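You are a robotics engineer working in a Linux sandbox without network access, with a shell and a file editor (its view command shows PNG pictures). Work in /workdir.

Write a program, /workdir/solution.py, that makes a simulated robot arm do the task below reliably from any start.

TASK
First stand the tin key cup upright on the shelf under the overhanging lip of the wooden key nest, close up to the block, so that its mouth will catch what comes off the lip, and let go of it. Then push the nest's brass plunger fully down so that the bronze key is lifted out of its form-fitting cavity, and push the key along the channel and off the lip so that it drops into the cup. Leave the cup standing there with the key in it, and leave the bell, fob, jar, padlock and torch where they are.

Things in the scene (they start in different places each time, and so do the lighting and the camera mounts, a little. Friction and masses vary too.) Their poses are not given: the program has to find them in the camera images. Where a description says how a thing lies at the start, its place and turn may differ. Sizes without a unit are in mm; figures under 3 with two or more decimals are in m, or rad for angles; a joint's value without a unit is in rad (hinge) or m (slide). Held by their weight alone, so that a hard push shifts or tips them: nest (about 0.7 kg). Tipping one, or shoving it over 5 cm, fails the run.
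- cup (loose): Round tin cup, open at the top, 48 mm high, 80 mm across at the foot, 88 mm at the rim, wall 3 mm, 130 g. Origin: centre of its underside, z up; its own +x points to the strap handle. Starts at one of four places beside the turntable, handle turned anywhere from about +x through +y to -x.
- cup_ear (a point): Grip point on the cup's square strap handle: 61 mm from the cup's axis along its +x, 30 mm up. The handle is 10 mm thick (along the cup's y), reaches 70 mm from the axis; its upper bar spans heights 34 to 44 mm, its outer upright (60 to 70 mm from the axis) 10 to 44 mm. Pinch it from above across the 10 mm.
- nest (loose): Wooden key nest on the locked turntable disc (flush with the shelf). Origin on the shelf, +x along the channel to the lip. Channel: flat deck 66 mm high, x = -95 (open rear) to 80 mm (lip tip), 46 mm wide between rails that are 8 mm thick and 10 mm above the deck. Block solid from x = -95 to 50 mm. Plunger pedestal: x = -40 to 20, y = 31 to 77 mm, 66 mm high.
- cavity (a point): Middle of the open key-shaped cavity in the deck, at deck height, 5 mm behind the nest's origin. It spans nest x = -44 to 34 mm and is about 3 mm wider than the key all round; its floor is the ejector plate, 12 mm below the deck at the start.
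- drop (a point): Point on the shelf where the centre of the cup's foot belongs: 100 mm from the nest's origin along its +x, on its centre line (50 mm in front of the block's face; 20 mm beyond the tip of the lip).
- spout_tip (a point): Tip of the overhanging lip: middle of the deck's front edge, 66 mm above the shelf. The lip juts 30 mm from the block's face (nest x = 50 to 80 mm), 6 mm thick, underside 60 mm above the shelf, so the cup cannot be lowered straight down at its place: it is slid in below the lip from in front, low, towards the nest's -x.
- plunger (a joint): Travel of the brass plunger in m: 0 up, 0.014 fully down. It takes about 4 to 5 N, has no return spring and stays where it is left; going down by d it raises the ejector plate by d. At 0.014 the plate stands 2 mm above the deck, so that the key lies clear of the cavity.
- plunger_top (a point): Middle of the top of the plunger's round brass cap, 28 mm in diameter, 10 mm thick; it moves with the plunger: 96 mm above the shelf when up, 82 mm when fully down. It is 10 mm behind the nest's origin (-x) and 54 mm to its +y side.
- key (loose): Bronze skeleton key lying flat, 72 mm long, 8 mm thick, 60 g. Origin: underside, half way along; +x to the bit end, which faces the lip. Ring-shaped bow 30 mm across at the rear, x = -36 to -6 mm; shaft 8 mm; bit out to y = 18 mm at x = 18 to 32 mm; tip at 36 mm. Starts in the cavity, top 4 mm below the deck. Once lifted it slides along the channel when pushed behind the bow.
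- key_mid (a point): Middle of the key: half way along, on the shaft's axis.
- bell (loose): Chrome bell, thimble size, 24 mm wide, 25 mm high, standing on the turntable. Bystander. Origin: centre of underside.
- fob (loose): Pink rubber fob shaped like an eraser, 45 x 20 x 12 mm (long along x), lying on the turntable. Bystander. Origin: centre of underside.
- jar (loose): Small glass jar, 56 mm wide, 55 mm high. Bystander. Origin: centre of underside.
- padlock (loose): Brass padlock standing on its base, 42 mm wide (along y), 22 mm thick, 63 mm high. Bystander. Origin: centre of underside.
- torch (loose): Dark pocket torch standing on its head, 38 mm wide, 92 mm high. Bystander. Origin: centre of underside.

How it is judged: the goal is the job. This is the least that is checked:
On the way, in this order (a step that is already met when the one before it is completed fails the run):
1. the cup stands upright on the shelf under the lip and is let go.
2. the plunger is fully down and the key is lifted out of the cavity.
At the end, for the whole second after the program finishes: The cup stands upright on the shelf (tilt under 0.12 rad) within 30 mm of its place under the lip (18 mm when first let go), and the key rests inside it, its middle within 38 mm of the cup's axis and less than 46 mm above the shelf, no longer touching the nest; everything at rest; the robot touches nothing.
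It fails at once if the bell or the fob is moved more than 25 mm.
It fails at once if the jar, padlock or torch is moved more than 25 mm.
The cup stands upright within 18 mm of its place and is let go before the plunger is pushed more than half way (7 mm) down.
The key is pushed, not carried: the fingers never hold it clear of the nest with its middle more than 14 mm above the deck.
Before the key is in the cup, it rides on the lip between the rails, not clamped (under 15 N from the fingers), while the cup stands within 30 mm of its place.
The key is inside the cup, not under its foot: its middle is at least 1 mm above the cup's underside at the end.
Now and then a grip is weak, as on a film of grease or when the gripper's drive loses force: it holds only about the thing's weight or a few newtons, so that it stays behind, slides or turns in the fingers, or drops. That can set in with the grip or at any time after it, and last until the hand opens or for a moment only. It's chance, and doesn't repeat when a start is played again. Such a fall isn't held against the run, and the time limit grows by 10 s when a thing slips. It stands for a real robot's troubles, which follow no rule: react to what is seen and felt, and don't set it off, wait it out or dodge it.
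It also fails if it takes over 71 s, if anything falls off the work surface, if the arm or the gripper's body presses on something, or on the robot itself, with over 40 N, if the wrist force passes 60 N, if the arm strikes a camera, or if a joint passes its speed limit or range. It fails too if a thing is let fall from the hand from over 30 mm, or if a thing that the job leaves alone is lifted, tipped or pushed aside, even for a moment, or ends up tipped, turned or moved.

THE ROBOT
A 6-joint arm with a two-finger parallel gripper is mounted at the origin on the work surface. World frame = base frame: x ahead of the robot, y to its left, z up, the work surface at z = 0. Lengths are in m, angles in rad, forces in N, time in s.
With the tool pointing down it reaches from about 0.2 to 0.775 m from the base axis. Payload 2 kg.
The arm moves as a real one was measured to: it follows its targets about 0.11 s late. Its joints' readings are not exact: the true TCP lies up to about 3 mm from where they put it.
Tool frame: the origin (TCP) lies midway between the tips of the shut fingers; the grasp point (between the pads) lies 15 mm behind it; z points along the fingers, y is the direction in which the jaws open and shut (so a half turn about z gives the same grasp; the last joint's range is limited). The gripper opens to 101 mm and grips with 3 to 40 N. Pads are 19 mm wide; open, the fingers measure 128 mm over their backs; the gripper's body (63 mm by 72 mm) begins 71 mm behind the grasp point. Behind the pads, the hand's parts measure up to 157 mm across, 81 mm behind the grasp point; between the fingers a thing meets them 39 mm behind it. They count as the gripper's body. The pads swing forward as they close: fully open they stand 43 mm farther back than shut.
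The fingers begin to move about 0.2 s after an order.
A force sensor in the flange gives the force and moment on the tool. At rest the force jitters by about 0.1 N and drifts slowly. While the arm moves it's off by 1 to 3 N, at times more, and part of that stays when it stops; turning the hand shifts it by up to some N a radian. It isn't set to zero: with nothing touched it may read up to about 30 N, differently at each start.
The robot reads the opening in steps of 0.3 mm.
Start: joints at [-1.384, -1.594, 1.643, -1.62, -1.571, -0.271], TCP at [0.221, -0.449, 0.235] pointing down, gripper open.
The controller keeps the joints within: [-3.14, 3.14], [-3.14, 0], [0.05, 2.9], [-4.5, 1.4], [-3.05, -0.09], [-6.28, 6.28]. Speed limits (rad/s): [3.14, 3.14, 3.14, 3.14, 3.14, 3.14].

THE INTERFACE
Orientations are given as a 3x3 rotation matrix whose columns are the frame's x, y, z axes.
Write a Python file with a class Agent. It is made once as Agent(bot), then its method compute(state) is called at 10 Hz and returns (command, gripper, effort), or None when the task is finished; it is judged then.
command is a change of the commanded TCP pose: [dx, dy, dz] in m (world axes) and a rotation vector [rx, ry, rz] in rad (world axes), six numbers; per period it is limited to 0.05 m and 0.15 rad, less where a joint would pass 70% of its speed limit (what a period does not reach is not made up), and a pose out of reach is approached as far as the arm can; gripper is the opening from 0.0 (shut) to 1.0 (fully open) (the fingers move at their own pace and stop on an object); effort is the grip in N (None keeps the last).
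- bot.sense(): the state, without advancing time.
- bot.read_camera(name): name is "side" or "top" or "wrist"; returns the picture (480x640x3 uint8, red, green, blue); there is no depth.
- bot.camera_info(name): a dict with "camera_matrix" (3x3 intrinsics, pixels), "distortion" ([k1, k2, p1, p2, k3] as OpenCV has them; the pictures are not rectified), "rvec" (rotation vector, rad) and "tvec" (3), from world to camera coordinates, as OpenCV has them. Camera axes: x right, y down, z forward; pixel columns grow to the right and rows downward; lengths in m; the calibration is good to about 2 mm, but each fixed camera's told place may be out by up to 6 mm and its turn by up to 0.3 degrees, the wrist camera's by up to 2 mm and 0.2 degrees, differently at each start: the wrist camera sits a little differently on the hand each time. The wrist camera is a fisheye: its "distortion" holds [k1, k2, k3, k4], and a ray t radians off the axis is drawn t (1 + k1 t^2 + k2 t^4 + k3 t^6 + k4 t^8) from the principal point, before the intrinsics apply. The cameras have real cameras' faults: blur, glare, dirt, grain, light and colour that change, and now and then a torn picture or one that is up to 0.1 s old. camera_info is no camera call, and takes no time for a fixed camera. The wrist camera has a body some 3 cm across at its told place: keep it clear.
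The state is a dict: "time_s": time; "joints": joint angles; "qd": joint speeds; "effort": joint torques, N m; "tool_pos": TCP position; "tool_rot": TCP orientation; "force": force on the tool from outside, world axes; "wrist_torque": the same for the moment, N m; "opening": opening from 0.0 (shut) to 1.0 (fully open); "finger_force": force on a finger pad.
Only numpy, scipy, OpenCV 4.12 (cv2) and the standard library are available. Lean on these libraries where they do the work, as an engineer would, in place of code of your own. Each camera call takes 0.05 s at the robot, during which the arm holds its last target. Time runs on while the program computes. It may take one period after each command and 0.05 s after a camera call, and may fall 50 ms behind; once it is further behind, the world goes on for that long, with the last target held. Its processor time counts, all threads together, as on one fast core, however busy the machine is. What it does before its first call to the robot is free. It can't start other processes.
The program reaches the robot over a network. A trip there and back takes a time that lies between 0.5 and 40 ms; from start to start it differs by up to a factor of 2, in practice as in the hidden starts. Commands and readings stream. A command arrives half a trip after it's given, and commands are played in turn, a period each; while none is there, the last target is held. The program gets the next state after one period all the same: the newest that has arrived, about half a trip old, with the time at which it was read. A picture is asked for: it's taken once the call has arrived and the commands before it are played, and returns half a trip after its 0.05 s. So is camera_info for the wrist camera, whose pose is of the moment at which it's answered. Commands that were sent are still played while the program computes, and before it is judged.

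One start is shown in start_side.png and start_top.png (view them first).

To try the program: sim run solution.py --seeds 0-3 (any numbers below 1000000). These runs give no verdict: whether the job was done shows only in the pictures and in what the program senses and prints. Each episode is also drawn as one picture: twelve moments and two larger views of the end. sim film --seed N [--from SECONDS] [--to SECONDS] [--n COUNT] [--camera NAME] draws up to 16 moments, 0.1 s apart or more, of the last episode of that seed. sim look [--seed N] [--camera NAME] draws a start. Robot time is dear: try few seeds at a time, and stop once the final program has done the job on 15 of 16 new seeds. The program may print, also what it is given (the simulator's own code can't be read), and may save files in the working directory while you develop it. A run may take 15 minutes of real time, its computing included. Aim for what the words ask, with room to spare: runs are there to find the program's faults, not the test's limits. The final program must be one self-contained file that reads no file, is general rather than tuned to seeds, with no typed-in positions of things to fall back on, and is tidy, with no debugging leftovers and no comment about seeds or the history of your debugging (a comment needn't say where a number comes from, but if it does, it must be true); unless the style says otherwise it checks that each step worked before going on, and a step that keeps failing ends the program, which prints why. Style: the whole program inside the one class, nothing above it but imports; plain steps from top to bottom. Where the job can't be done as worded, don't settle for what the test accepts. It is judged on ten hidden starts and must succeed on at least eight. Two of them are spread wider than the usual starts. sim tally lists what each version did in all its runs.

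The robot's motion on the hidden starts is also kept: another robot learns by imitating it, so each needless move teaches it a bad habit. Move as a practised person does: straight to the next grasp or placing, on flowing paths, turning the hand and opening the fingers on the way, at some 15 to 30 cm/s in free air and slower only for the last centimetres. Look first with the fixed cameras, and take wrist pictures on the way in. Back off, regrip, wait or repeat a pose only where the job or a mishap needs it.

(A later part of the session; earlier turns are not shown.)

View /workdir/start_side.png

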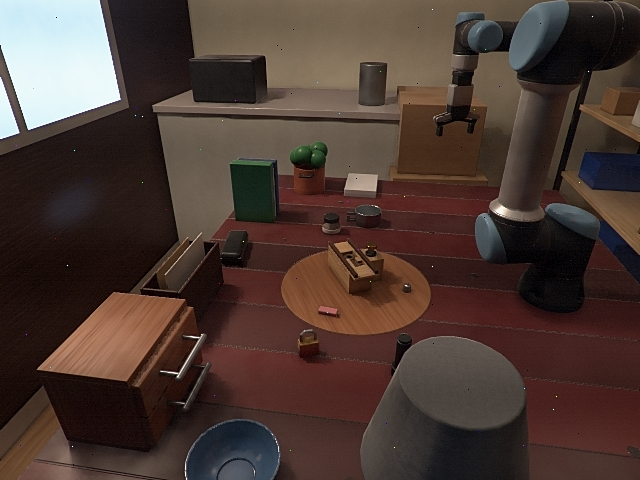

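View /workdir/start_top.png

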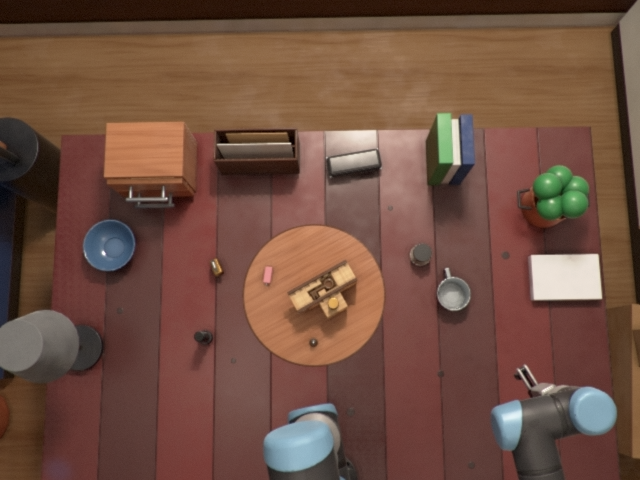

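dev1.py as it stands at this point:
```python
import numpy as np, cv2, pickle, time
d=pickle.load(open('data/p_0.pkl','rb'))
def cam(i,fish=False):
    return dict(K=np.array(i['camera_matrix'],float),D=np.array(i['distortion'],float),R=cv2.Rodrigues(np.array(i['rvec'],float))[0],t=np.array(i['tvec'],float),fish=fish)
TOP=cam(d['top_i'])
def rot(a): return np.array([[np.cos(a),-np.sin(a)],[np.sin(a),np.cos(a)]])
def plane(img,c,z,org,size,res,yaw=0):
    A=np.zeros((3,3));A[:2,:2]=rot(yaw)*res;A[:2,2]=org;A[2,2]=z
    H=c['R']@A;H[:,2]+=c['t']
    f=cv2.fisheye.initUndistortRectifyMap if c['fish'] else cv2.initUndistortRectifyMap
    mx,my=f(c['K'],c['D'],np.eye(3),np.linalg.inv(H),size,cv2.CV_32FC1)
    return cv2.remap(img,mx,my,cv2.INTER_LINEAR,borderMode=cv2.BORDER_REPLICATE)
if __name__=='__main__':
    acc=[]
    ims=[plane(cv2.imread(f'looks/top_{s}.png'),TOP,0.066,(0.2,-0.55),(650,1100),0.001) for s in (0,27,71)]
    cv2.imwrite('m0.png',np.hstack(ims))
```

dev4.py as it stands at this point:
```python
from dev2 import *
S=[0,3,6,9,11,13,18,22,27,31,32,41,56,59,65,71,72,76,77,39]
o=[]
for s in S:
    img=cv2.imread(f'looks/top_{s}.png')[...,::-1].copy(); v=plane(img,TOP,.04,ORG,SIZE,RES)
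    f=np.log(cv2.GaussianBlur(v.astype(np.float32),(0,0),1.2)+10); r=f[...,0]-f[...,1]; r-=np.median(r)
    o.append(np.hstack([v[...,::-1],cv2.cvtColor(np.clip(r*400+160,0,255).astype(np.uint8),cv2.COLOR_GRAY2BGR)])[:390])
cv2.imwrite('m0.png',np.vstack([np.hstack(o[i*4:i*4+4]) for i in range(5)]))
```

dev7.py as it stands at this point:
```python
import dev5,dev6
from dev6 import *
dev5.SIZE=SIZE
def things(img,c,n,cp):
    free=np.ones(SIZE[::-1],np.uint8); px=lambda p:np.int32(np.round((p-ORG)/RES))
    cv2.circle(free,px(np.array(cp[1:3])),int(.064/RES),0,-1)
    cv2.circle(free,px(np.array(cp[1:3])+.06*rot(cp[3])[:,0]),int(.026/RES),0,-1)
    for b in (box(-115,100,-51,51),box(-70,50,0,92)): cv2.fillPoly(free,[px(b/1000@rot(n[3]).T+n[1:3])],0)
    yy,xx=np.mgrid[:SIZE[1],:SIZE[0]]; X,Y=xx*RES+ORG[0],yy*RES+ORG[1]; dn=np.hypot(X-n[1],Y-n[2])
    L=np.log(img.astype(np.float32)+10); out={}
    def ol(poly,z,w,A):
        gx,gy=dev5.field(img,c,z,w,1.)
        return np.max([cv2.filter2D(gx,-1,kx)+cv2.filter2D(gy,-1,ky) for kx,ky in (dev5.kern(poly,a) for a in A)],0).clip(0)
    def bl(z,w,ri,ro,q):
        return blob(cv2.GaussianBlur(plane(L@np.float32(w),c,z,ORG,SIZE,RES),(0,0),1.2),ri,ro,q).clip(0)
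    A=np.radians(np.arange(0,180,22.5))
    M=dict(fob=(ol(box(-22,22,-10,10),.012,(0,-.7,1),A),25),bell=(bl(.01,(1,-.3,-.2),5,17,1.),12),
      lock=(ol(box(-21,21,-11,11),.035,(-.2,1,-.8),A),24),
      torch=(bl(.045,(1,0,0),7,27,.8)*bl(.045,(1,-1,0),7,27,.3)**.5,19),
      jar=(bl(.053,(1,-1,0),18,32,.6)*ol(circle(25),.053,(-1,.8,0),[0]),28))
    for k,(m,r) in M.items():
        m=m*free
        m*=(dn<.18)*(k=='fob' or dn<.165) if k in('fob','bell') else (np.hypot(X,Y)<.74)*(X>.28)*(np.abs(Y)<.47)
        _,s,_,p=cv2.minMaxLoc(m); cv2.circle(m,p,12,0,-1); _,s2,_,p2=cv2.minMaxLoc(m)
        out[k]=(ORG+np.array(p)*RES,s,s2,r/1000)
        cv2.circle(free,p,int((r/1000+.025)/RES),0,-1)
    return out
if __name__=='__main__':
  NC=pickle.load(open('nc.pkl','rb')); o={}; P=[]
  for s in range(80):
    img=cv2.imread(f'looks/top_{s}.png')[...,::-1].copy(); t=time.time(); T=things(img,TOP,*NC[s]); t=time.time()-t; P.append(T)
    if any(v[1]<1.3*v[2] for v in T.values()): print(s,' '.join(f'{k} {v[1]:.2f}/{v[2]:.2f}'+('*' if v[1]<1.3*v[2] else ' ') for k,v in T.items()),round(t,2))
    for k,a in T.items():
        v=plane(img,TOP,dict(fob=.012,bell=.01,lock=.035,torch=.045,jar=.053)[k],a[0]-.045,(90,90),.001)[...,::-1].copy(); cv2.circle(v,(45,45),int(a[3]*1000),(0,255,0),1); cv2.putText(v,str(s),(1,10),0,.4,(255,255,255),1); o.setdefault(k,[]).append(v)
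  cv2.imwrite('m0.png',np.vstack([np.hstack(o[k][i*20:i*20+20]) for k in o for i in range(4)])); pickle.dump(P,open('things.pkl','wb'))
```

```bash
cd /workdir; cat > solution.py <<'E'
import cv2
import numpy as np
from scipy.interpolate import BSpline
from scipy.optimize import least_squares
from scipy.sparse import coo_matrix
from scipy.sparse.csgraph import dijkstra


class Agent:
    """Stands the cup under the nest's lip, presses the plunger, pushes the key into the cup.

    The hand always points down, so its pose is (x, y, z, yaw), yaw being the heading of the
    tool's x axis, the side that the wrist camera is on. A thing's pose is (x, y, yaw).
    Units are m, rad, N and s; only the drawings of things are in mm.
    """

    PERIOD = 0.1
    FAST, SLOW, ACCEL = 0.27, 0.06, 0.6
    TURN = 0.2                  # a radian of yaw takes as long as this much travel
    CLEAR_Z = 0.112             # above everything that stands on or beside the turntable
    EAR, GRIP_Z = 0.062, 0.015  # the TCP's distance from the cup's axis, and its height
    CUP_R, RIM_Z = 0.044, 0.048
    AJAR, EFFORT = 0.3, 35.0
    CARRY_LIFT, SLIDE_LIFT = 0.015, 0.006
    DROP = np.array([0.103, 0.0])      # in the nest's frame, like the next two
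    PLUNGER = np.array([-0.010, 0.054])
    BEHIND_KEY = np.array([-0.066, 0.0])
    DECK_Z, CAP_UP, CAP_DOWN = 0.066, 0.096, 0.082
    TIN, WOOD = (-0.7, 1.0, 1.0), (0.0, 0.7, 0.3)  # colour mixes in which they look bright

    def __init__(self, bot):
        self.bot = bot
        self.state = None
        self.speed = 0.0
        self.opening = 1.0
        disc, box = self.disc, self.box
        # Drawings: convex patches (outline, heights, brightness), painted in this order.
        self.rim_drawing = [(disc(44), [48], 1)]
        self.cup_drawing = [(box(40, 70, -5, 5), [44], 1)] + self.rim_drawing
        self.nest_drawing = [
            (box(-40, 20, 31, 77), [66], 0.3), (box(-95, 80, -23, 23), [66], 0.5),
            (box(-44, -8, -18, 18), [66], -0.5), (box(-8, 34, -7, 7), [66], -0.5),
            (box(10, 30, 0, 21), [66], -0.5),
            (box(-95, 80, 23, 31), [66, 76], -0.5), (box(-95, 80, -31, -23), [66, 76], -0.5)]
        self.steps = self.job()

    def compute(self, state):
        self.state = state
        try:
            return next(self.steps, None)
        except RuntimeError as why:
            print("Stopped:", why)
            return None

    # ------------------------------------------------------------------ the job

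    def job(self):
        self.pose = self.hand_pose(self.state)
        self.survey()
        yield from self.insist(self.place_cup, 5, "the cup could not be stood under the lip")
        yield from self.insist(self.press_plunger, 3, "the plunger did not go fully down")
        yield from self.insist(self.push_key, 3, "the key did not drop into the cup")
        print("Done: the key is in the cup.")

    def insist(self, step, tries, failure):
        """Runs a step, which returns what went wrong or None, until it works."""
        for attempt in range(tries):
            trouble = yield from step(attempt)
            if trouble is None:
                return
            print(f"{self.state['time_s']:.1f} s: {trouble}")
        raise RuntimeError(failure)

    def survey(self):
        """Finds the nest, the cup and the bystanders with the top camera."""
        _, _, rotation, shift = self.calibration("wrist")
        state = self.bot.sense()
        self.mount = rotation @ state["tool_rot"], rotation @ state["tool_pos"] + shift
        for _ in range(3):
            view = self.look("top", frames=3)
            rough, _ = self.locate(view, self.nest_drawing, self.WOOD, (0.55, 0, 0),
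                                   (0.22, 0.3), 0.005, np.arange(0, 360, 10))
            self.nest, nest_score = self.locate(view, self.nest_drawing, self.WOOD, rough,
                                                0.01, 0.00125, np.arange(-8, 9))
            self.cup, cup_score = self.find_cup(view, (0.5, 0), (0.27, 0.52))
            if min(nest_score, cup_score) > 0.4:
                break
        else:
            raise RuntimeError("the top camera does not show both the nest and the cup")
        self.map_bystanders(view)
        # The hand works the plunger and the key with its camera across the channel.
        self.across = self.nearest(self.nest[2] - np.pi / 2, self.pose[3])

    def place_cup(self, attempt):
        if attempt:
            yield from self.find_cup_again()
        trouble = yield from self.grip_cup(first=not attempt)
        if trouble is None:
            trouble = yield from self.carry_cup()
            yield from self.lower_cup()
        yield from self.let_go()
        if trouble is None:
            trouble = yield from self.check_cup()
        return trouble

    def find_cup_again(self):
        yield from self.move([self.at_height(self.CLEAR_Z)], self.FAST)
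        yield from self.wait(0.2)
        for _ in range(3):
            cup, score = self.find_cup(self.look("wrist"), self.cup[:2], 0.13)
            if score > 0.4:
                self.cup = cup
                return
        raise RuntimeError("the cup is not to be seen standing near the hand")

    def grip_cup(self, first):
        """Comes down on the handle, aiming with a wrist picture on the way, and pinches it."""
        yaw = self.nearest(self.cup[2] + np.pi, (self.pose[3] + self.across - np.pi / 2) / 2)
        self.opening = self.AJAR
        ear = self.to_world(self.cup, (self.EAR, 0))
        above = [*ear, min(self.pose[2], self.CLEAR_Z + 0.025), yaw]
        yield from self.move([above, [*ear, 0.075, yaw]], self.FAST, end=self.SLOW)
        for _ in range(2):
            cup, score = self.locate(self.look("wrist"), self.cup_drawing, self.TIN, self.cup,
                                     0.02, 0.001, np.arange(-10, 11, 2))
            if score > 0.4:
                if first:  # the top camera's error is much the same for everything it saw
                    self.nest[:2] += cup[:2] - self.cup[:2]
                self.cup = cup
                break
        yaw = self.nearest(self.cup[2] + np.pi, yaw)
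        ear = self.to_world(self.cup, (self.EAR, 0))
        if not (yield from self.move([[*ear, 0.052, yaw], [*ear, self.GRIP_Z, yaw]], 0.1,
                                     stop=self.bump(10))):
            return "the fingers met something on the way down to the handle"
        self.opening = 0.0
        yield from self.wait(0.1)
        self.route = self.plan_route()
        yield from self.wait(1.0, until=self.holding)
        return None if self.holding() else "the fingers did not get hold of the handle"

    def carry_cup(self):
        """Carries the cup along the route, checking the grip, and slides it under the lip."""
        bumped = self.bump(12)

        def mishap():
            return bumped() or not self.holding()

        yield from self.move([self.at_height(self.GRIP_Z + self.CARRY_LIFT)], 0.1, stop=mishap)
        yield from self.wait(0.1)
        if mishap() or self.cup_in_hand(self.look("wrist")) is None:
            return "the cup did not come up with the hand"

        to_go = self.arc(self.route[::-1, :2])[::-1]
        split = max(np.argmax(to_go < 0.035), 1)
        limit = np.interp(to_go, (0.04, 0.12), (self.SLOW, self.FAST))
        path = self.hand_path(self.route, (self.EAR, 0))
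        if not (yield from self.follow(path[:split + 1], limit[:split + 1], 0.04, mishap)):
            return "the grip gave way, or the cup met something, on the way to the lip"

        view = self.look("wrist")
        held = self.cup_in_hand(view)
        if held is None:
            return "the cup has slipped in the fingers"
        self.refine_nest(view)
        if not (yield from self.follow(self.hand_path(self.route[split:], held), self.SLOW,
                                       stop=mishap)):
            return "the grip gave way, or the cup met something, under the lip"
        return None

    def lower_cup(self):
        """Sets the cup down where the hand is."""
        if self.state["opening"] > 0.05:
            touched = self.bump(5)
            if (yield from self.move([self.at_height(self.GRIP_Z + self.SLIDE_LIFT)], 0.1,
                                     end=0.02, stop=touched)):
                yield from self.move([self.at_height(self.GRIP_Z)], 0.02, stop=touched)
            self.opening = self.AJAR
        self.cup[:2] = self.to_world(self.pose[[0, 1, 3]], (self.EAR, 0))

    def let_go(self):
        if self.opening > 0:
            yield from self.wait(1.0, until=lambda: self.state["opening"] > 0.17)

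    def check_cup(self):
        """Rises, crosses to the plunger and looks from there whether the cup stands right."""
        top = self.CLEAR_Z + 0.012
        cap = self.to_world(self.nest, self.PLUNGER)
        path = self.rounded([self.pose, self.at_height(top), [*cap, top, self.across],
                             [*cap, self.CAP_UP + 0.012, self.across]])

        def shut_when_clear():
            if self.state["tool_pos"][2] > self.RIM_Z + 0.015:
                self.opening = 0.0

        yield from self.follow(path, self.FAST, stop=shut_when_clear)
        yield from self.wait(0.1)
        for _ in range(2):
            view = self.look("wrist")
            self.refine_nest(view)
            cup, score = self.locate(view, self.rim_drawing, self.TIN, self.cup, 0.03, 0.001)
            if score > 0.3:
                break
        else:
            return None
        self.cup = cup
        if np.linalg.norm(self.to_local(self.nest, cup[:2]) - (0.1, 0)) > 0.015:
            self.opening = self.AJAR
            return "the cup stands off its place"
        return None

    def press_plunger(self, attempt):
        """Presses the cap until it meets its stop, which also tells the deck's true height."""
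        cap = self.to_world(self.nest, self.PLUNGER)
        stopped = self.bump(11)
        yield from self.move([[*cap, self.CAP_UP + 0.005, self.across],
                              [*cap, self.CAP_DOWN + 0.005, self.across]], 0.05, end=0.012, stop=stopped)
        free = yield from self.move([self.at_height(self.CAP_DOWN - 0.006)], 0.012, stop=stopped)
        self.z_error = self.state["tool_pos"][2] - self.CAP_DOWN
        if free or abs(self.z_error) > 0.005:
            yield from self.move([self.at_height(self.CLEAR_Z)], 0.1)
            yield from self.wait(0.2)
            self.refine_nest(self.look("wrist"))
            return "the plunger's stop was not felt where it should be"
        return None

    def push_key(self, attempt):
        """Drops the shut fingers into the channel behind the bow and sweeps them to the lip."""
        z = self.DECK_Z + 0.0045 + self.z_error
        over = self.CAP_DOWN + 0.012 + self.z_error
        start = self.to_world(self.nest, self.BEHIND_KEY)
        tip = self.to_world(self.nest, (0.078, 0))
        yield from self.move([self.at_height(over), [*start, over, self.across],
                              [*start, z, self.across]], 0.15)
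        yield from self.move([[*tip, z, self.across]], 0.08, stop=self.bump(10))
        yield from self.wait(0.3)
        self.look("wrist")
        yield from self.move([self.at_height(self.CLEAR_Z)], 0.15)
        yield from self.wait(0.3)
        self.look("wrist")
        return None

    # ------------------------------------------------------------------ motion

    def command(self, pose):
        step, self.pose = pose - self.pose, np.array(pose)
        return [*step[:3], 0.0, 0.0, step[3]], self.opening, self.EFFORT

    def wait(self, seconds, until=None):
        self.speed = 0.0
        for _ in range(round(seconds / self.PERIOD)):
            if until and until():
                return
            yield self.command(self.pose)

    def move(self, poses, limit, end=0.0, stop=None):
        return (yield from self.follow(self.rounded([self.pose, *poses]), limit, end, stop))

    def follow(self, path, limit, end=0.0, stop=None):
        """Runs along a dense path within a speed limit; False if stop() cut it short."""
        scaled = path * (1, 1, 1, self.TURN)
        s = self.arc(scaled)
        if s[-1] < 1e-4:
            return True
        grid = np.linspace(0, s[-1], int(s[-1] / 0.002) + 4)
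        tangent = np.gradient(self.sample(grid, s, scaled), grid, axis=0)
        bend = np.linalg.norm(np.gradient(tangent, grid, axis=0), axis=1)
        v2 = np.minimum(np.interp(grid, s, limit * np.ones(len(s))) ** 2,
                        2 * self.ACCEL / (bend + 1e-6))
        v2[0], v2[-1] = self.speed ** 2, end ** 2
        gain = 2 * self.ACCEL * grid
        v2 = np.minimum.accumulate(v2 - gain) + gain
        v2 = np.minimum.accumulate((v2 + gain)[::-1])[::-1] - gain
        v = np.sqrt(v2.clip(0))
        t = np.r_[0, np.cumsum(2 * np.diff(grid) / (v[1:] + v[:-1]))]
        ticks = np.linspace(0, t[-1], int(np.ceil(t[-1] / self.PERIOD)) + 1)[1:]
        for pose in self.sample(np.interp(ticks, t, grid), s, path):
            yield self.command(pose)
            if stop and stop():
                self.speed = 0.0
                return False
        self.speed = v[-1]
        return True

    def rounded(self, poses, radius=0.04):
        """A dense path through the poses, with its corners rounded off."""
        poses = np.array(poses, float)
        u = np.linspace(0, 1, 16)[:, None]
        path = [poses[:1]]
        for before, corner, after in zip(poses, poses[1:], poses[2:]):
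            a, b = (corner + (other - corner)
                    * min(0.5, radius / (np.linalg.norm((other - corner)[:3]) + 1e-9))
                    for other in (before, after))
            path.append((1 - u) ** 2 * a + 2 * u * (1 - u) * corner + u ** 2 * b)
        return np.vstack(path + [poses[-1:]])

    def at_height(self, z):
        return np.array([*self.pose[:2], z, self.pose[3]])

    def hand_pose(self, state):
        rotation = state["tool_rot"]
        return np.array([*state["tool_pos"], np.arctan2(rotation[1][0], rotation[0][0])])

    def bump(self, newtons):
        """A test of whether the force on the tool has changed by so much since now."""
        def force():
            return np.transpose(self.state["tool_rot"]) @ self.state["force"]

        zero = force()
        return lambda: np.linalg.norm(force() - zero) > newtons

    def holding(self):
        return 0.06 < self.state["opening"] < 0.14 and self.state["finger_force"] > self.EFFORT / 3

    # ------------------------------------------------------------------ the cup's route

    def gaps(self, points, hand=False):
        """Room that the cup, or the fingers, at these places has to each bystander and nest part."""
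        x, y, radius, height = self.bystanders.T
        columns = [np.hypot(points[:, :1] - x, points[:, 1:2] - y) - radius]
        front = 0.08 if hand else 0.05  # the cup passes under the lip
        for low, high in (((-0.095, -0.031), (front, 0.031)), ((-0.04, 0.0), (0.02, 0.077))):
            out = np.maximum(low - points, points - high)
            columns.append(np.hypot(*out.clip(0).T) + out.max(1).clip(max=0))
        width = np.where(np.r_[height, 1, 1] > 0.03, 0.034, 0.018) if hand else self.CUP_R
        return np.column_stack(columns) - width

    def route_gaps(self, route):
        """The lesser of the cup's and the fingers' gaps along a route of (x, y, ..., yaw)."""
        return np.minimum(self.gaps(route[:, :2]), self.gaps(self.ears(route), hand=True))

    def ears(self, route):
        return route[:, :2] - self.EAR * self.heading(route[:, -1])

    def plan_route(self):
        """The cup's way to its place as rows of (x, y, lift, hand's yaw) in the nest's frame.

        It stays low and goes round what stands in the way, rising only where it can't.
        """
        start = np.r_[self.to_local(self.nest, self.to_world(self.pose[[0, 1, 3]], (self.EAR, 0))),
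                      self.pose[3] - self.nest[2]]
        across = self.across - self.nest[2]
        base = self.to_local(self.nest, np.zeros(2))
        # The clutter at the back is not mapped, so the cup goes no farther out than it must.
        far = max(np.linalg.norm(start[:2] - base), np.linalg.norm(self.DROP - base)) + 0.02
        margin = np.r_[np.full(len(self.bystanders), 0.025), 0.012, 0.02]

        def astray(points):
            reach = np.linalg.norm(points - base, axis=1)
            return (0.3 - reach).clip(0) + (reach - far).clip(0)

        # The cheapest way over a grid settles on which side each thing is passed.
        cell = 0.008
        low = np.minimum(start[:2], (-0.2, -0.15)) - 0.1
        high = np.maximum(start[:2], (0.2, 0.2)) + 0.1
        grid = np.stack(np.meshgrid(*map(np.arange, low, high, (cell, cell))), axis=-1)
        points = grid.reshape(-1, 2)
        gaps = self.gaps(points)
        cost = (1 + 3 * (1 - gaps / margin).clip(0, 1).max(1) ** 2 + 30 * (gaps < 0.004).any(1)
                + 1000 * astray(points))
        index = np.arange(len(points)).reshape(grid.shape[:2])
        a = np.tile(index[1:-1, 1:-1].ravel(), 4)
        b = np.concatenate([part.ravel() for part in (
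            index[1:-1, 2:], index[2:, 1:-1], index[2:, 2:], index[2:, :-2])])
        weight = (cost[a] + cost[b]) * np.linalg.norm(points[a] - points[b], axis=1)
        first, last = (np.linalg.norm(points - p, axis=1).argmin() for p in (start[:2], self.DROP))
        _, towards = dijkstra(coo_matrix((weight, (a, b)), (len(points),) * 2), directed=False,
                              indices=last, return_predecessors=True)
        nodes = [first]
        while nodes[-1] != last:
            nodes.append(towards[nodes[-1]])
        way = np.vstack([start[:2], points[nodes], self.DROP])

        # A spline is then pulled taut along it, turning the handle clear of things as it goes.
        count = 5 + int(self.arc(way)[-1] / 0.1)
        knots = np.r_[0, 0, 0, np.linspace(0, 1, count - 2), 1, 1, 1]
        basis = BSpline(knots, np.eye(count), 3)(np.linspace(0, 1, 8 * count))
        along = np.convolve(knots[1:-1], np.ones(3) / 3, "valid")
        s = self.arc(way)
        end_yaw = np.clip(start[2], across - 2.0, across - 0.8)
        guess = np.c_[self.sample(along * s[-1], s, way), start[2] + along * (end_yaw - start[2])]

        def residuals(free):
            control = np.vstack([start, free.reshape(-1, 3)])
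            route = basis @ control
            slope = np.diff(control * (1, 1, 0.1), axis=0) / np.diff(along)[:, None] / count
            entry = control[-2, :2] - control[-1, :2]
            return np.concatenate([
                0.3 * slope.ravel(), 0.5 * np.diff(slope, axis=0).ravel(),
                3 * (margin - self.route_gaps(route)).clip(0).ravel(),
                2 * astray(route[:, :2]), 2 * astray(self.ears(route)),
                (4, 10) * (control[-1, :2] - self.DROP),
                2 * (entry - (0.025, 0)), [0.02 * (control[-1, 2] - across)]])

        lower, upper = np.full((2, count - 1, 3), np.inf) * np.array([-1, 1])[:, None, None]
        lower[-1] = 0.098, -0.009, across - 2.7
        upper[-1] = self.DROP[0] + 0.001, 0.009, across - 0.35
        fit = least_squares(residuals, guess[1:].ravel(), bounds=(lower.ravel(), upper.ravel()),
                            x_scale=np.tile((1, 1, 10), count - 1), max_nfev=25, ftol=1e-3)
        control = np.vstack([start, fit.x.reshape(-1, 3)])
        route = BSpline(knots, control, 3)(np.linspace(0, 1, 300))

        # The cup goes over whatever it can't pass, and comes down before the lip.
        s = self.arc(route[:, :2])
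        to_go = s[-1] - s
        heights = np.r_[self.bystanders[:, 3], self.DECK_Z + 0.01, self.CAP_UP]
        tight = self.route_gaps(route) < 0.005
        need = (tight * (heights + 0.012)).max(1)
        if self.map_in_doubt:
            need[:] = self.CLEAR_Z
        need[to_go < 0.075] = 0
        lift = (need - 4 * abs(s - s[:, None])).max(1)
        lift = np.maximum(lift, np.interp(to_go, (0.05, 0.12), (self.SLIDE_LIFT, self.CARRY_LIFT)))
        return np.c_[route[:, :2], lift, route[:, 2]]

    def hand_path(self, route, held):
        """The hand's path, from where it is, for a cup whose axis is at `held` in its frame."""
        yaw = route[:, 3] + self.nest[2]
        x, y = self.heading(yaw), self.heading(yaw + np.pi / 2)
        xy = self.to_world(self.nest, route[:, :2]) - held[0] * x - held[1] * y
        path = np.c_[xy, self.GRIP_Z + route[:, 2], yaw]
        s = self.arc(path[:, :3])
        fade = (1 - s / min(s[-1] + 1e-9, 0.025)).clip(0)
        return path + fade[:, None] * (self.pose - path[0])

    # ------------------------------------------------------------------ vision

    def calibration(self, name):
        info = self.bot.camera_info(name)
        matrix, distortion, rvec, tvec = (np.array(info[key], float) for key in (
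            "camera_matrix", "distortion", "rvec", "tvec"))
        if name == "wrist":
            self.wrist_lens = matrix, distortion
        return matrix, distortion, cv2.Rodrigues(rvec)[0], tvec

    def look(self, name, frames=1):
        """A picture together with its camera's model and pose."""
        before = self.bot.sense()
        pictures = [self.bot.read_camera(name) for _ in range(frames)]
        view = {"picture": np.sort(pictures, axis=0)[frames // 2] if frames > 1 else pictures[0]}
        if name == "wrist":
            view["hand"] = hand = self.hand_pose(before)
            x, y = self.heading(hand[3])
            rotation = self.mount[0] @ np.array([[x, y, 0], [y, -x, 0], [0, 0, -1]])
            matrix, distortion, shift = *self.wrist_lens, self.mount[1] - rotation @ hand[:3]
        else:
            matrix, distortion, rotation, shift = self.calibration(name)
        view.update(lens=(matrix, distortion), rotation=rotation, eye=-rotation.T @ shift,
                    model=cv2.fisheye if name == "wrist" else cv2)
        return view

    def flatten(self, view, centre, half, z, pixel):
        """The picture redrawn as a map of the level z, 2 * half + 1 pixels wide and high."""
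        corner = np.array(centre[:2]) - pixel * np.array(half)
        plane = np.column_stack([(pixel, 0, 0), (0, pixel, 0), np.r_[corner, z] - view["eye"]])
        maps = view["model"].initUndistortRectifyMap(
            *view["lens"], np.eye(3), np.linalg.inv(view["rotation"] @ plane),
            (2 * int(half[0]) + 1, 2 * int(half[1]) + 1), cv2.CV_32FC1)
        return cv2.remap(view["picture"], *maps, cv2.INTER_LINEAR,
                         borderMode=cv2.BORDER_REPLICATE).astype(np.float32)

    def match(self, view, drawing, mix, guess, span, pixel, turns=(0,), lift=0.0):
        """How well the drawing's edges fit, for each turn (degrees) and shift from the guess."""
        z = drawing[-1][1][0] / 1000 + lift
        size = int(max(np.hypot(*outline.T).max() for outline, _, _ in drawing) / 1000 / pixel) + 8
        half = np.round(np.ones(2) * span / pixel).astype(int) + size
        grey = self.flatten(view, guess, half, z, pixel) @ np.float32(mix)
        gx, gy = self.slopes(cv2.GaussianBlur(grey, (0, 0), 1.0))
        strength = np.hypot(gx, gy)
        strength += 2 * np.median(strength[::3, ::3]) + 1
        # Matching edge directions equals matching the drawing with their negative divergence.
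        field = -self.slopes(gx / strength)[0] - self.slopes(gy / strength)[1]
        eye, scores = view["eye"], []
        for turn in turns:
            pose = (*guess[:2], guess[2] + np.radians(turn))
            canvas = np.full((2 * size + 1,) * 2, 128, np.uint8)
            for outline, heights, brightness in drawing:
                rays = self.to_world(pose, outline / 1000) - eye[:2]
                seen = np.vstack([rays * (z - eye[2]) / (h / 1000 + lift - eye[2]) for h in heights])
                corners = np.int32(16 * ((seen + eye[:2] - guess[:2]) / pixel + size) + 0.5)
                cv2.fillConvexPoly(canvas, cv2.convexHull(corners), 128 + 120 * brightness,
                                   cv2.LINE_AA, 4)
            template = canvas.astype(np.float32) - 128
            scores.append(cv2.matchTemplate(field, template, cv2.TM_CCORR)
                          / cv2.magnitude(*self.slopes(template)).sum())
        return np.array(scores)

    def locate(self, view, drawing, mix, guess, span, pixel, turns=(0,), lift=0.0):
        """The best pose near the guess, and its score, which is 1 for a perfect fit."""
        scores = self.match(view, drawing, mix, guess, span, pixel, turns, lift)
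        turn, row, column = np.unravel_index(scores.argmax(), scores.shape)
        step = (column - scores.shape[2] // 2) * pixel, (row - scores.shape[1] // 2) * pixel
        return np.add(guess, (*step, np.radians(turns[turn]))), scores.max()

    def find_cup(self, view, centre, span):
        rough, _ = self.locate(view, self.rim_drawing, self.TIN, (*centre, 0), span, 0.0025)
        rough, _ = self.locate(view, self.cup_drawing, self.TIN, rough, 0.002, 0.002,
                               np.arange(0, 360, 6))
        return self.locate(view, self.cup_drawing, self.TIN, rough, 0.004, 0.001, np.arange(-6, 7, 2))

    def refine_nest(self, view):
        nest, score = self.locate(view, self.nest_drawing, self.WOOD, self.nest, 0.015, 0.00125,
                                  np.arange(-2, 3))
        if score > 0.3:
            self.nest = nest

    def cup_in_hand(self, view):
        """Where the cup's axis is in the hand's frame; None if the cup has sunk or slid."""
        hand = view["hand"][[0, 1, 3]]
        guess = (*self.to_world(hand, (self.EAR, 0)), 0)
        lift = view["hand"][2] - self.GRIP_Z
        sags = np.arange(-0.006, 0.019, 0.003)
        fits = [self.locate(view, self.rim_drawing, self.TIN, guess, 0.015, 0.001, lift=lift - sag)
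                for sag in sags]
        best = np.argmax([score for _, score in fits])
        held = self.to_local(hand, fits[best][0][:2])
        self.dbg = sags[best], held, np.array([score for _, score in fits])
        return held

    def map_bystanders(self, view):
        """Notes the bystanders as rows of (x, y, radius, height) in the nest's frame."""
        pixel, centre, half = 0.0025, (0.52, 0, 0), np.array([104, 188])
        places = (np.mgrid[-half[1]:half[1] + 1, -half[0]:half[0] + 1][::-1].transpose(1, 2, 0)
                  * pixel + centre[:2])

        def outline(shape, height, mix, turns=(0,)):
            return self.match(view, [(shape, [height], 1)], mix, centre, half * pixel, pixel,
                              turns).max(0).clip(0)

        def spot(height, mix, inside, outside, evenness):
            """How much darker than its ground a round thing is on all of its sides."""
            flat = np.log(self.flatten(view, centre, half, height / 1000, pixel) + 10)
            grey = cv2.GaussianBlur(flat @ np.float32(mix), (0, 0), 1.2)
            steps = [np.roll(grey, np.int32(np.round(way * outside)), (0, 1))
                     - np.roll(grey, np.int32(np.round(way * inside)), (0, 1))
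                     for way in self.heading(np.arange(12) * np.pi / 6) / 1000 / pixel]
            return (np.mean(steps, 0) - evenness * np.std(steps, 0)).clip(0)

        def farther(point, distance):
            return np.linalg.norm(places - point, axis=2) > distance

        x, y = np.moveaxis(self.to_local(self.nest, places), 2, 0)
        free = ~((abs(x + 0.008) < 0.108) & (abs(y) < 0.051)
                 | (abs(x + 0.01) < 0.06) & (abs(y - 0.046) < 0.046))
        free &= farther(self.cup[:2], 0.064) & farther(self.to_world(self.cup, (0.06, 0)), 0.026)
        on_disc = ~farther(self.nest[:2], 0.18)
        in_reach = farther((0, 0), 0.3) & ~farther((0, 0), 0.74)
        turns = np.arange(0, 180, 22.5)
        kinds = [  # evidence, radius and height of the fob, bell, padlock, torch and jar
            (on_disc * outline(self.box(-22, 22, -10, 10), 12, (0, -0.7, 1), turns), 0.025, 0.012),
            (on_disc * spot(10, (1, -0.3, -0.2), 5, 17, 1.0), 0.013, 0.025),
            (in_reach * outline(self.box(-21, 21, -11, 11), 35, (-0.2, 1, -0.8), turns), 0.024, 0.063),
            (in_reach * spot(45, (1, -0.3, 0), 7, 27, 0.8) * spot(45, (1, -0.8, 0), 7, 27, 0) ** 0.5, 0.022, 0.092),
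            (in_reach * spot(53, (1, -1, 0), 18, 32, 0.6) * outline(self.disc(25), 53, (-1, 0.8, 0)),
             0.029, 0.055)]
        rows, peaks = [], []
        for evidence, radius, height in kinds:
            peak = np.unravel_index((evidence * free).argmax(), free.shape)
            rows.append([*self.to_local(self.nest, places[peak]), radius, height])
            peaks.append(evidence[peak])
            free &= farther(places[peak], radius + 0.025)
        self.bystanders = np.array(rows)
        self.dbg = np.array([(evidence * free).max() / peak for (evidence, _, _), peak in zip(kinds, peaks)]), np.array(peaks)
        self.map_in_doubt = any((evidence * free).max() > 0.8 * peak
                                for (evidence, _, _), peak in zip(kinds, peaks))

    # ------------------------------------------------------------------ geometry

    @staticmethod
    def heading(angle):
        return np.stack([np.cos(angle), np.sin(angle)], axis=-1)

    @staticmethod
    def nearest(angle, reference):
        """The angle, give or take whole turns, that lies nearest to the reference."""
        return reference + (angle - reference + np.pi) % (2 * np.pi) - np.pi

    @staticmethod
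    def to_world(frame, points):
        c, s = np.cos(frame[2]), np.sin(frame[2])
        return np.dot(points, [[c, s], [-s, c]]) + frame[:2]

    @staticmethod
    def to_local(frame, points):
        c, s = np.cos(frame[2]), np.sin(frame[2])
        return np.dot(np.subtract(points, frame[:2]), [[c, -s], [s, c]])

    @staticmethod
    def arc(path):
        return np.r_[0, np.cumsum(np.linalg.norm(np.diff(path, axis=0), axis=1))]

    @staticmethod
    def sample(at, s, path):
        return np.column_stack([np.interp(at, s, column) for column in path.T])

    @staticmethod
    def slopes(grey):
        return cv2.Sobel(grey, -1, 1, 0, scale=1 / 8), cv2.Sobel(grey, -1, 0, 1, scale=1 / 8)

    @staticmethod
    def box(x0, x1, y0, y1):
        return np.array([[x0, y0], [x1, y0], [x1, y1], [x0, y1]], float)

    def disc(self, radius):
        return radius * self.heading(np.arange(48) * np.pi / 24)
E
cat > off.py <<'E'
import pickle,sys,time,cv2,numpy as np
cv2.setNumThreads(1)
from solution import Agent
np.set_printoptions(precision=3,suppress=True,linewidth=170)
d=pickle.load(open('data/p_0.pkl','rb'))
class Bot:
    def __init__(s,img): s.img=img
    def sense(s): return d['st']
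    def camera_info(s,n): return d[n+'_i']
    def read_camera(s,n): return s.img
def mk(s):
    a=Agent(Bot(cv2.imread(f'looks/top_{s}.png')[...,::-1].copy())); a.state=d['st']; a.pose=a.hand_pose(d['st']); return a
if __name__=='__main__':
  NC=pickle.load(open('nc.pkl','rb')); TH=pickle.load(open('things.pkl','rb')); o=[]
  S=range(*map(int,sys.argv[1:3]))
  for s in S:
    a=mk(s); t=time.time(); a.survey(); t1=time.time()
    yaw=a.nearest(a.cup[2]+np.pi,(a.pose[3]+a.across-np.pi/2)/2); a.pose=np.array([*a.to_world(a.cup,(a.EAR,0)),.015,yaw])
    r=a.plan_route(); t2=time.time(); g=a.route_gaps(r)
    msg=''
    if s<80:
        e=np.r_[(a.nest[:2]-NC[s][0][1:3])*1e3,np.degrees(a.nearest(a.nest[2]-NC[s][0][3],0)),(a.cup[:2]-NC[s][1][1:3])*1e3,np.degrees(a.nearest(a.cup[2]-NC[s][1][3],0))]
        if abs(e).max()>4.5: msg+=f' POSE {e}'
        for b,(k,v) in zip(a.bystanders,TH[s].items()):
            e=np.linalg.norm(a.to_world(a.nest,b[:2])-v[0])
            if e>.006: msg+=f' {k} {e:.3f}'
    print(s,f'{t1-t:.2f} {t2-t1:.2f}',a.dbg[0].round(2),'gap',(g[:,:5].min()*1e3).round(),(g[:,5:].min()*1e3).round(),'end',(r[-1,:2]*1e3).round(),'lift',(r[:,2].max()*1e3).round(),'DOUBT' if a.map_in_doubt else '',msg)
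    v=a.flatten(a.look('top'),(.5,0),(112,195),.04,.0025)[...,::-1].astype(np.uint8).copy(); px=lambda p:np.int32(np.round((a.to_world(a.nest,p)-(.5,0))/.0025+(112,195)))
    for b in a.bystanders: cv2.circle(v,px(b[:2]),int(b[2]/.0025),(0,255,255),1)
    for q,e in list(zip(r,a.ears(r)))[::23]:
        c=(0,255,0) if q[2]<.02 else (0,0,255); cv2.circle(v,px(q[:2]),17,c,1); cv2.line(v,px(q[:2]),px(e),(255,255,255),1)
    cv2.putText(v,str(s),(5,20),0,.6,(0,255,0),2); o.append(v)
  while len(o)%8: o.append(o[0]*0)
  cv2.imwrite('m0.png',np.vstack([np.hstack(o[i:i+8]) for i in range(0,len(o),8)]))
E
OMP_NUM_THREADS=1 python3 off.py 0 40
```

View /workdir/m0.png

```text
0 0.12 0.04 [0.52 0.94 0.52 0.32 0.16] gap 26.0 10.0 end [104.   0.] lift 112.0 DOUBT  bell 0.232
1 0.11 0.07 [0.32 0.11 0.48 0.55 0.07] gap 25.0 10.0 end [104.   0.] lift 15.0  
2 0.12 0.04 [0.42 0.08 0.59 0.54 0.13] gap -0.0 10.0 end [104.   0.] lift 67.0  
3 0.12 0.03 [0.36 0.08 0.52 0.22 0.05] gap 25.0 10.0 end [104.   0.] lift 15.0   torch 0.014
4 0.12 0.06 [0.28 0.23 0.51 0.16 0.2 ] gap 25.0 10.0 end [104.   0.] lift 15.0  
5 0.12 0.06 [0.31 0.3  0.51 0.54 0.1 ] gap 25.0 10.0 end [104.   0.] lift 15.0  
6 0.11 0.11 [0.39 0.33 0.63 0.23 0.33] gap 24.0 10.0 end [104.   0.] lift 15.0  
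7 0.11 0.07 [0.59 0.82 0.5  0.26 0.1 ] gap 24.0 10.0 end [104.   0.] lift 112.0 DOUBT 
8 0.11 0.02 [0.31 0.47 0.43 0.22 0.12] gap 45.0 10.0 end [104.  -0.] lift 15.0  
9 0.12 0.06 [0.48 0.3  0.63 0.22 0.13] gap 25.0 10.0 end [104.   0.] lift 15.0  
10 0.11 0.06 [0.32 0.18 0.67 0.19 0.04] gap 25.0 10.0 end [104.   0.] lift 15.0  
11 0.11 0.03 [0.61 0.39 0.61 0.79 0.92] gap 7.0 10.0 end [104.  -1.] lift 112.0 DOUBT 
12 0.12 0.03 [0.46 0.2  0.46 0.24 0.19] gap 35.0 10.0 end [104.   0.] lift 15.0  
13 0.11 0.09 [0.39 0.31 0.47 0.43 0.12] gap 25.0 10.0 end [104.   0.] lift 15.0  
14 0.11 0.02 [0.49 0.92 0.49 0.45 0.12] gap 25.0 10.0 end [104.   0.] lift 112.0 DOUBT 
15 0.11 0.10 [0.33 0.11 0.41 0.21 0.07] gap -2.0 8.0 end [102.  -0.] lift 104.0  
16 0.11 0.06 [0.41 0.04 0.51 0.37 0.15] gap 24.0 10.0 end [104.   0.] lift 15.0  
17 0.12 0.02 [0.25 0.21 0.52 0.98 0.56] gap 46.0 10.0 end [104.   0.] lift 112.0 DOUBT  torch 0.809 jar 0.091
18 0.12 0.03 [0.5  0.13 0.64 0.16 0.14] gap 24.0 10.0 end [104.  -0.] lift 15.0  
19 0.12 0.07 [0.46 0.11 0.49 0.38 0.06] gap 16.0 10.0 end [104.   0.] lift 15.0  
20 0.11 0.06 [0.28 0.24 0.5  0.29 0.1 ] gap 25.0 10.0 end [104.   0.] lift 15.0  
21 0.12 0.03 [0.34 0.16 0.53 0.46 0.07] gap 20.0 10.0 end [104.  -0.] lift 15.0  
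22 0.12 0.06 [0.45 0.07 0.44 0.2  0.06] gap 25.0 10.0 end [104.   0.] lift 15.0  
23 0.11 0.03 [0.36 0.09 0.48 0.23 0.08] gap 27.0 10.0 end [104.   0.] lift 15.0  
24 0.11 0.02 [0.46 0.62 0.59 0.26 0.17] gap 24.0 10.0 end [104.  -0.] lift 15.0  
25 0.12 0.02 [0.45 0.09 0.48 0.26 0.18] gap 52.0 10.0 end [104.  -0.] lift 15.0  
26 0.11 0.07 [0.32 0.07 0.56 0.26 0.12] gap 21.0 10.0 end [104.  -0.] lift 15.0  
27 0.11 0.04 [0.33 0.07 0.54 0.2  0.06] gap 23.0 10.0 end [104.  -0.] lift 15.0  
28 0.11 0.15 [0.33 0.24 0.47 0.18 0.14] gap 14.0 10.0 end [104.   0.] lift 15.0  
29 0.11 0.06 [0.31 0.03 0.51 0.43 0.04] gap 24.0 10.0 end [104.  -0.] lift 15.0  
30 0.11 0.19 [0.32 0.02 0.52 0.32 0.04] gap 10.0 4.0 end [98. -3.] lift 15.0  
31 0.12 0.09 [0.4  0.51 0.63 0.19 0.12] gap 24.0 10.0 end [104.   0.] lift 15.0  
32 0.12 0.02 [0.48 0.24 0.62 0.54 0.38] gap 33.0 10.0 end [104.   0.] lift 15.0  
33 0.12 0.03 [0.37 0.05 0.52 0.96 0.07] gap 41.0 10.0 end [104.   0.] lift 112.0 DOUBT  torch 0.358
34 0.12 0.03 [0.38 0.25 0.45 0.33 0.09] gap 24.0 10.0 end [104.  -0.] lift 15.0   torch 0.008
35 0.12 0.02 [0.26 0.09 0.6  0.33 0.08] gap 25.0 10.0 end [104.  -0.] lift 15.0  
36 0.12 0.07 [0.35 0.16 0.46 0.33 0.12] gap 22.0 10.0 end [104.  -0.] lift 15.0  
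37 0.11 0.02 [0.5  0.82 0.58 0.61 0.14] gap 33.0 10.0 end [104.   0.] lift 112.0 DOUBT  torch 0.007
38 0.12 0.04 [0.34 0.19 0.5  0.43 0.13] gap 23.0 10.0 end [104.   0.] lift 15.0  
39 0.12 0.03 [0.38 0.11 0.48 0.48 0.12] gap 30.0 10.0 end [104.   0.] lift 15.0
```

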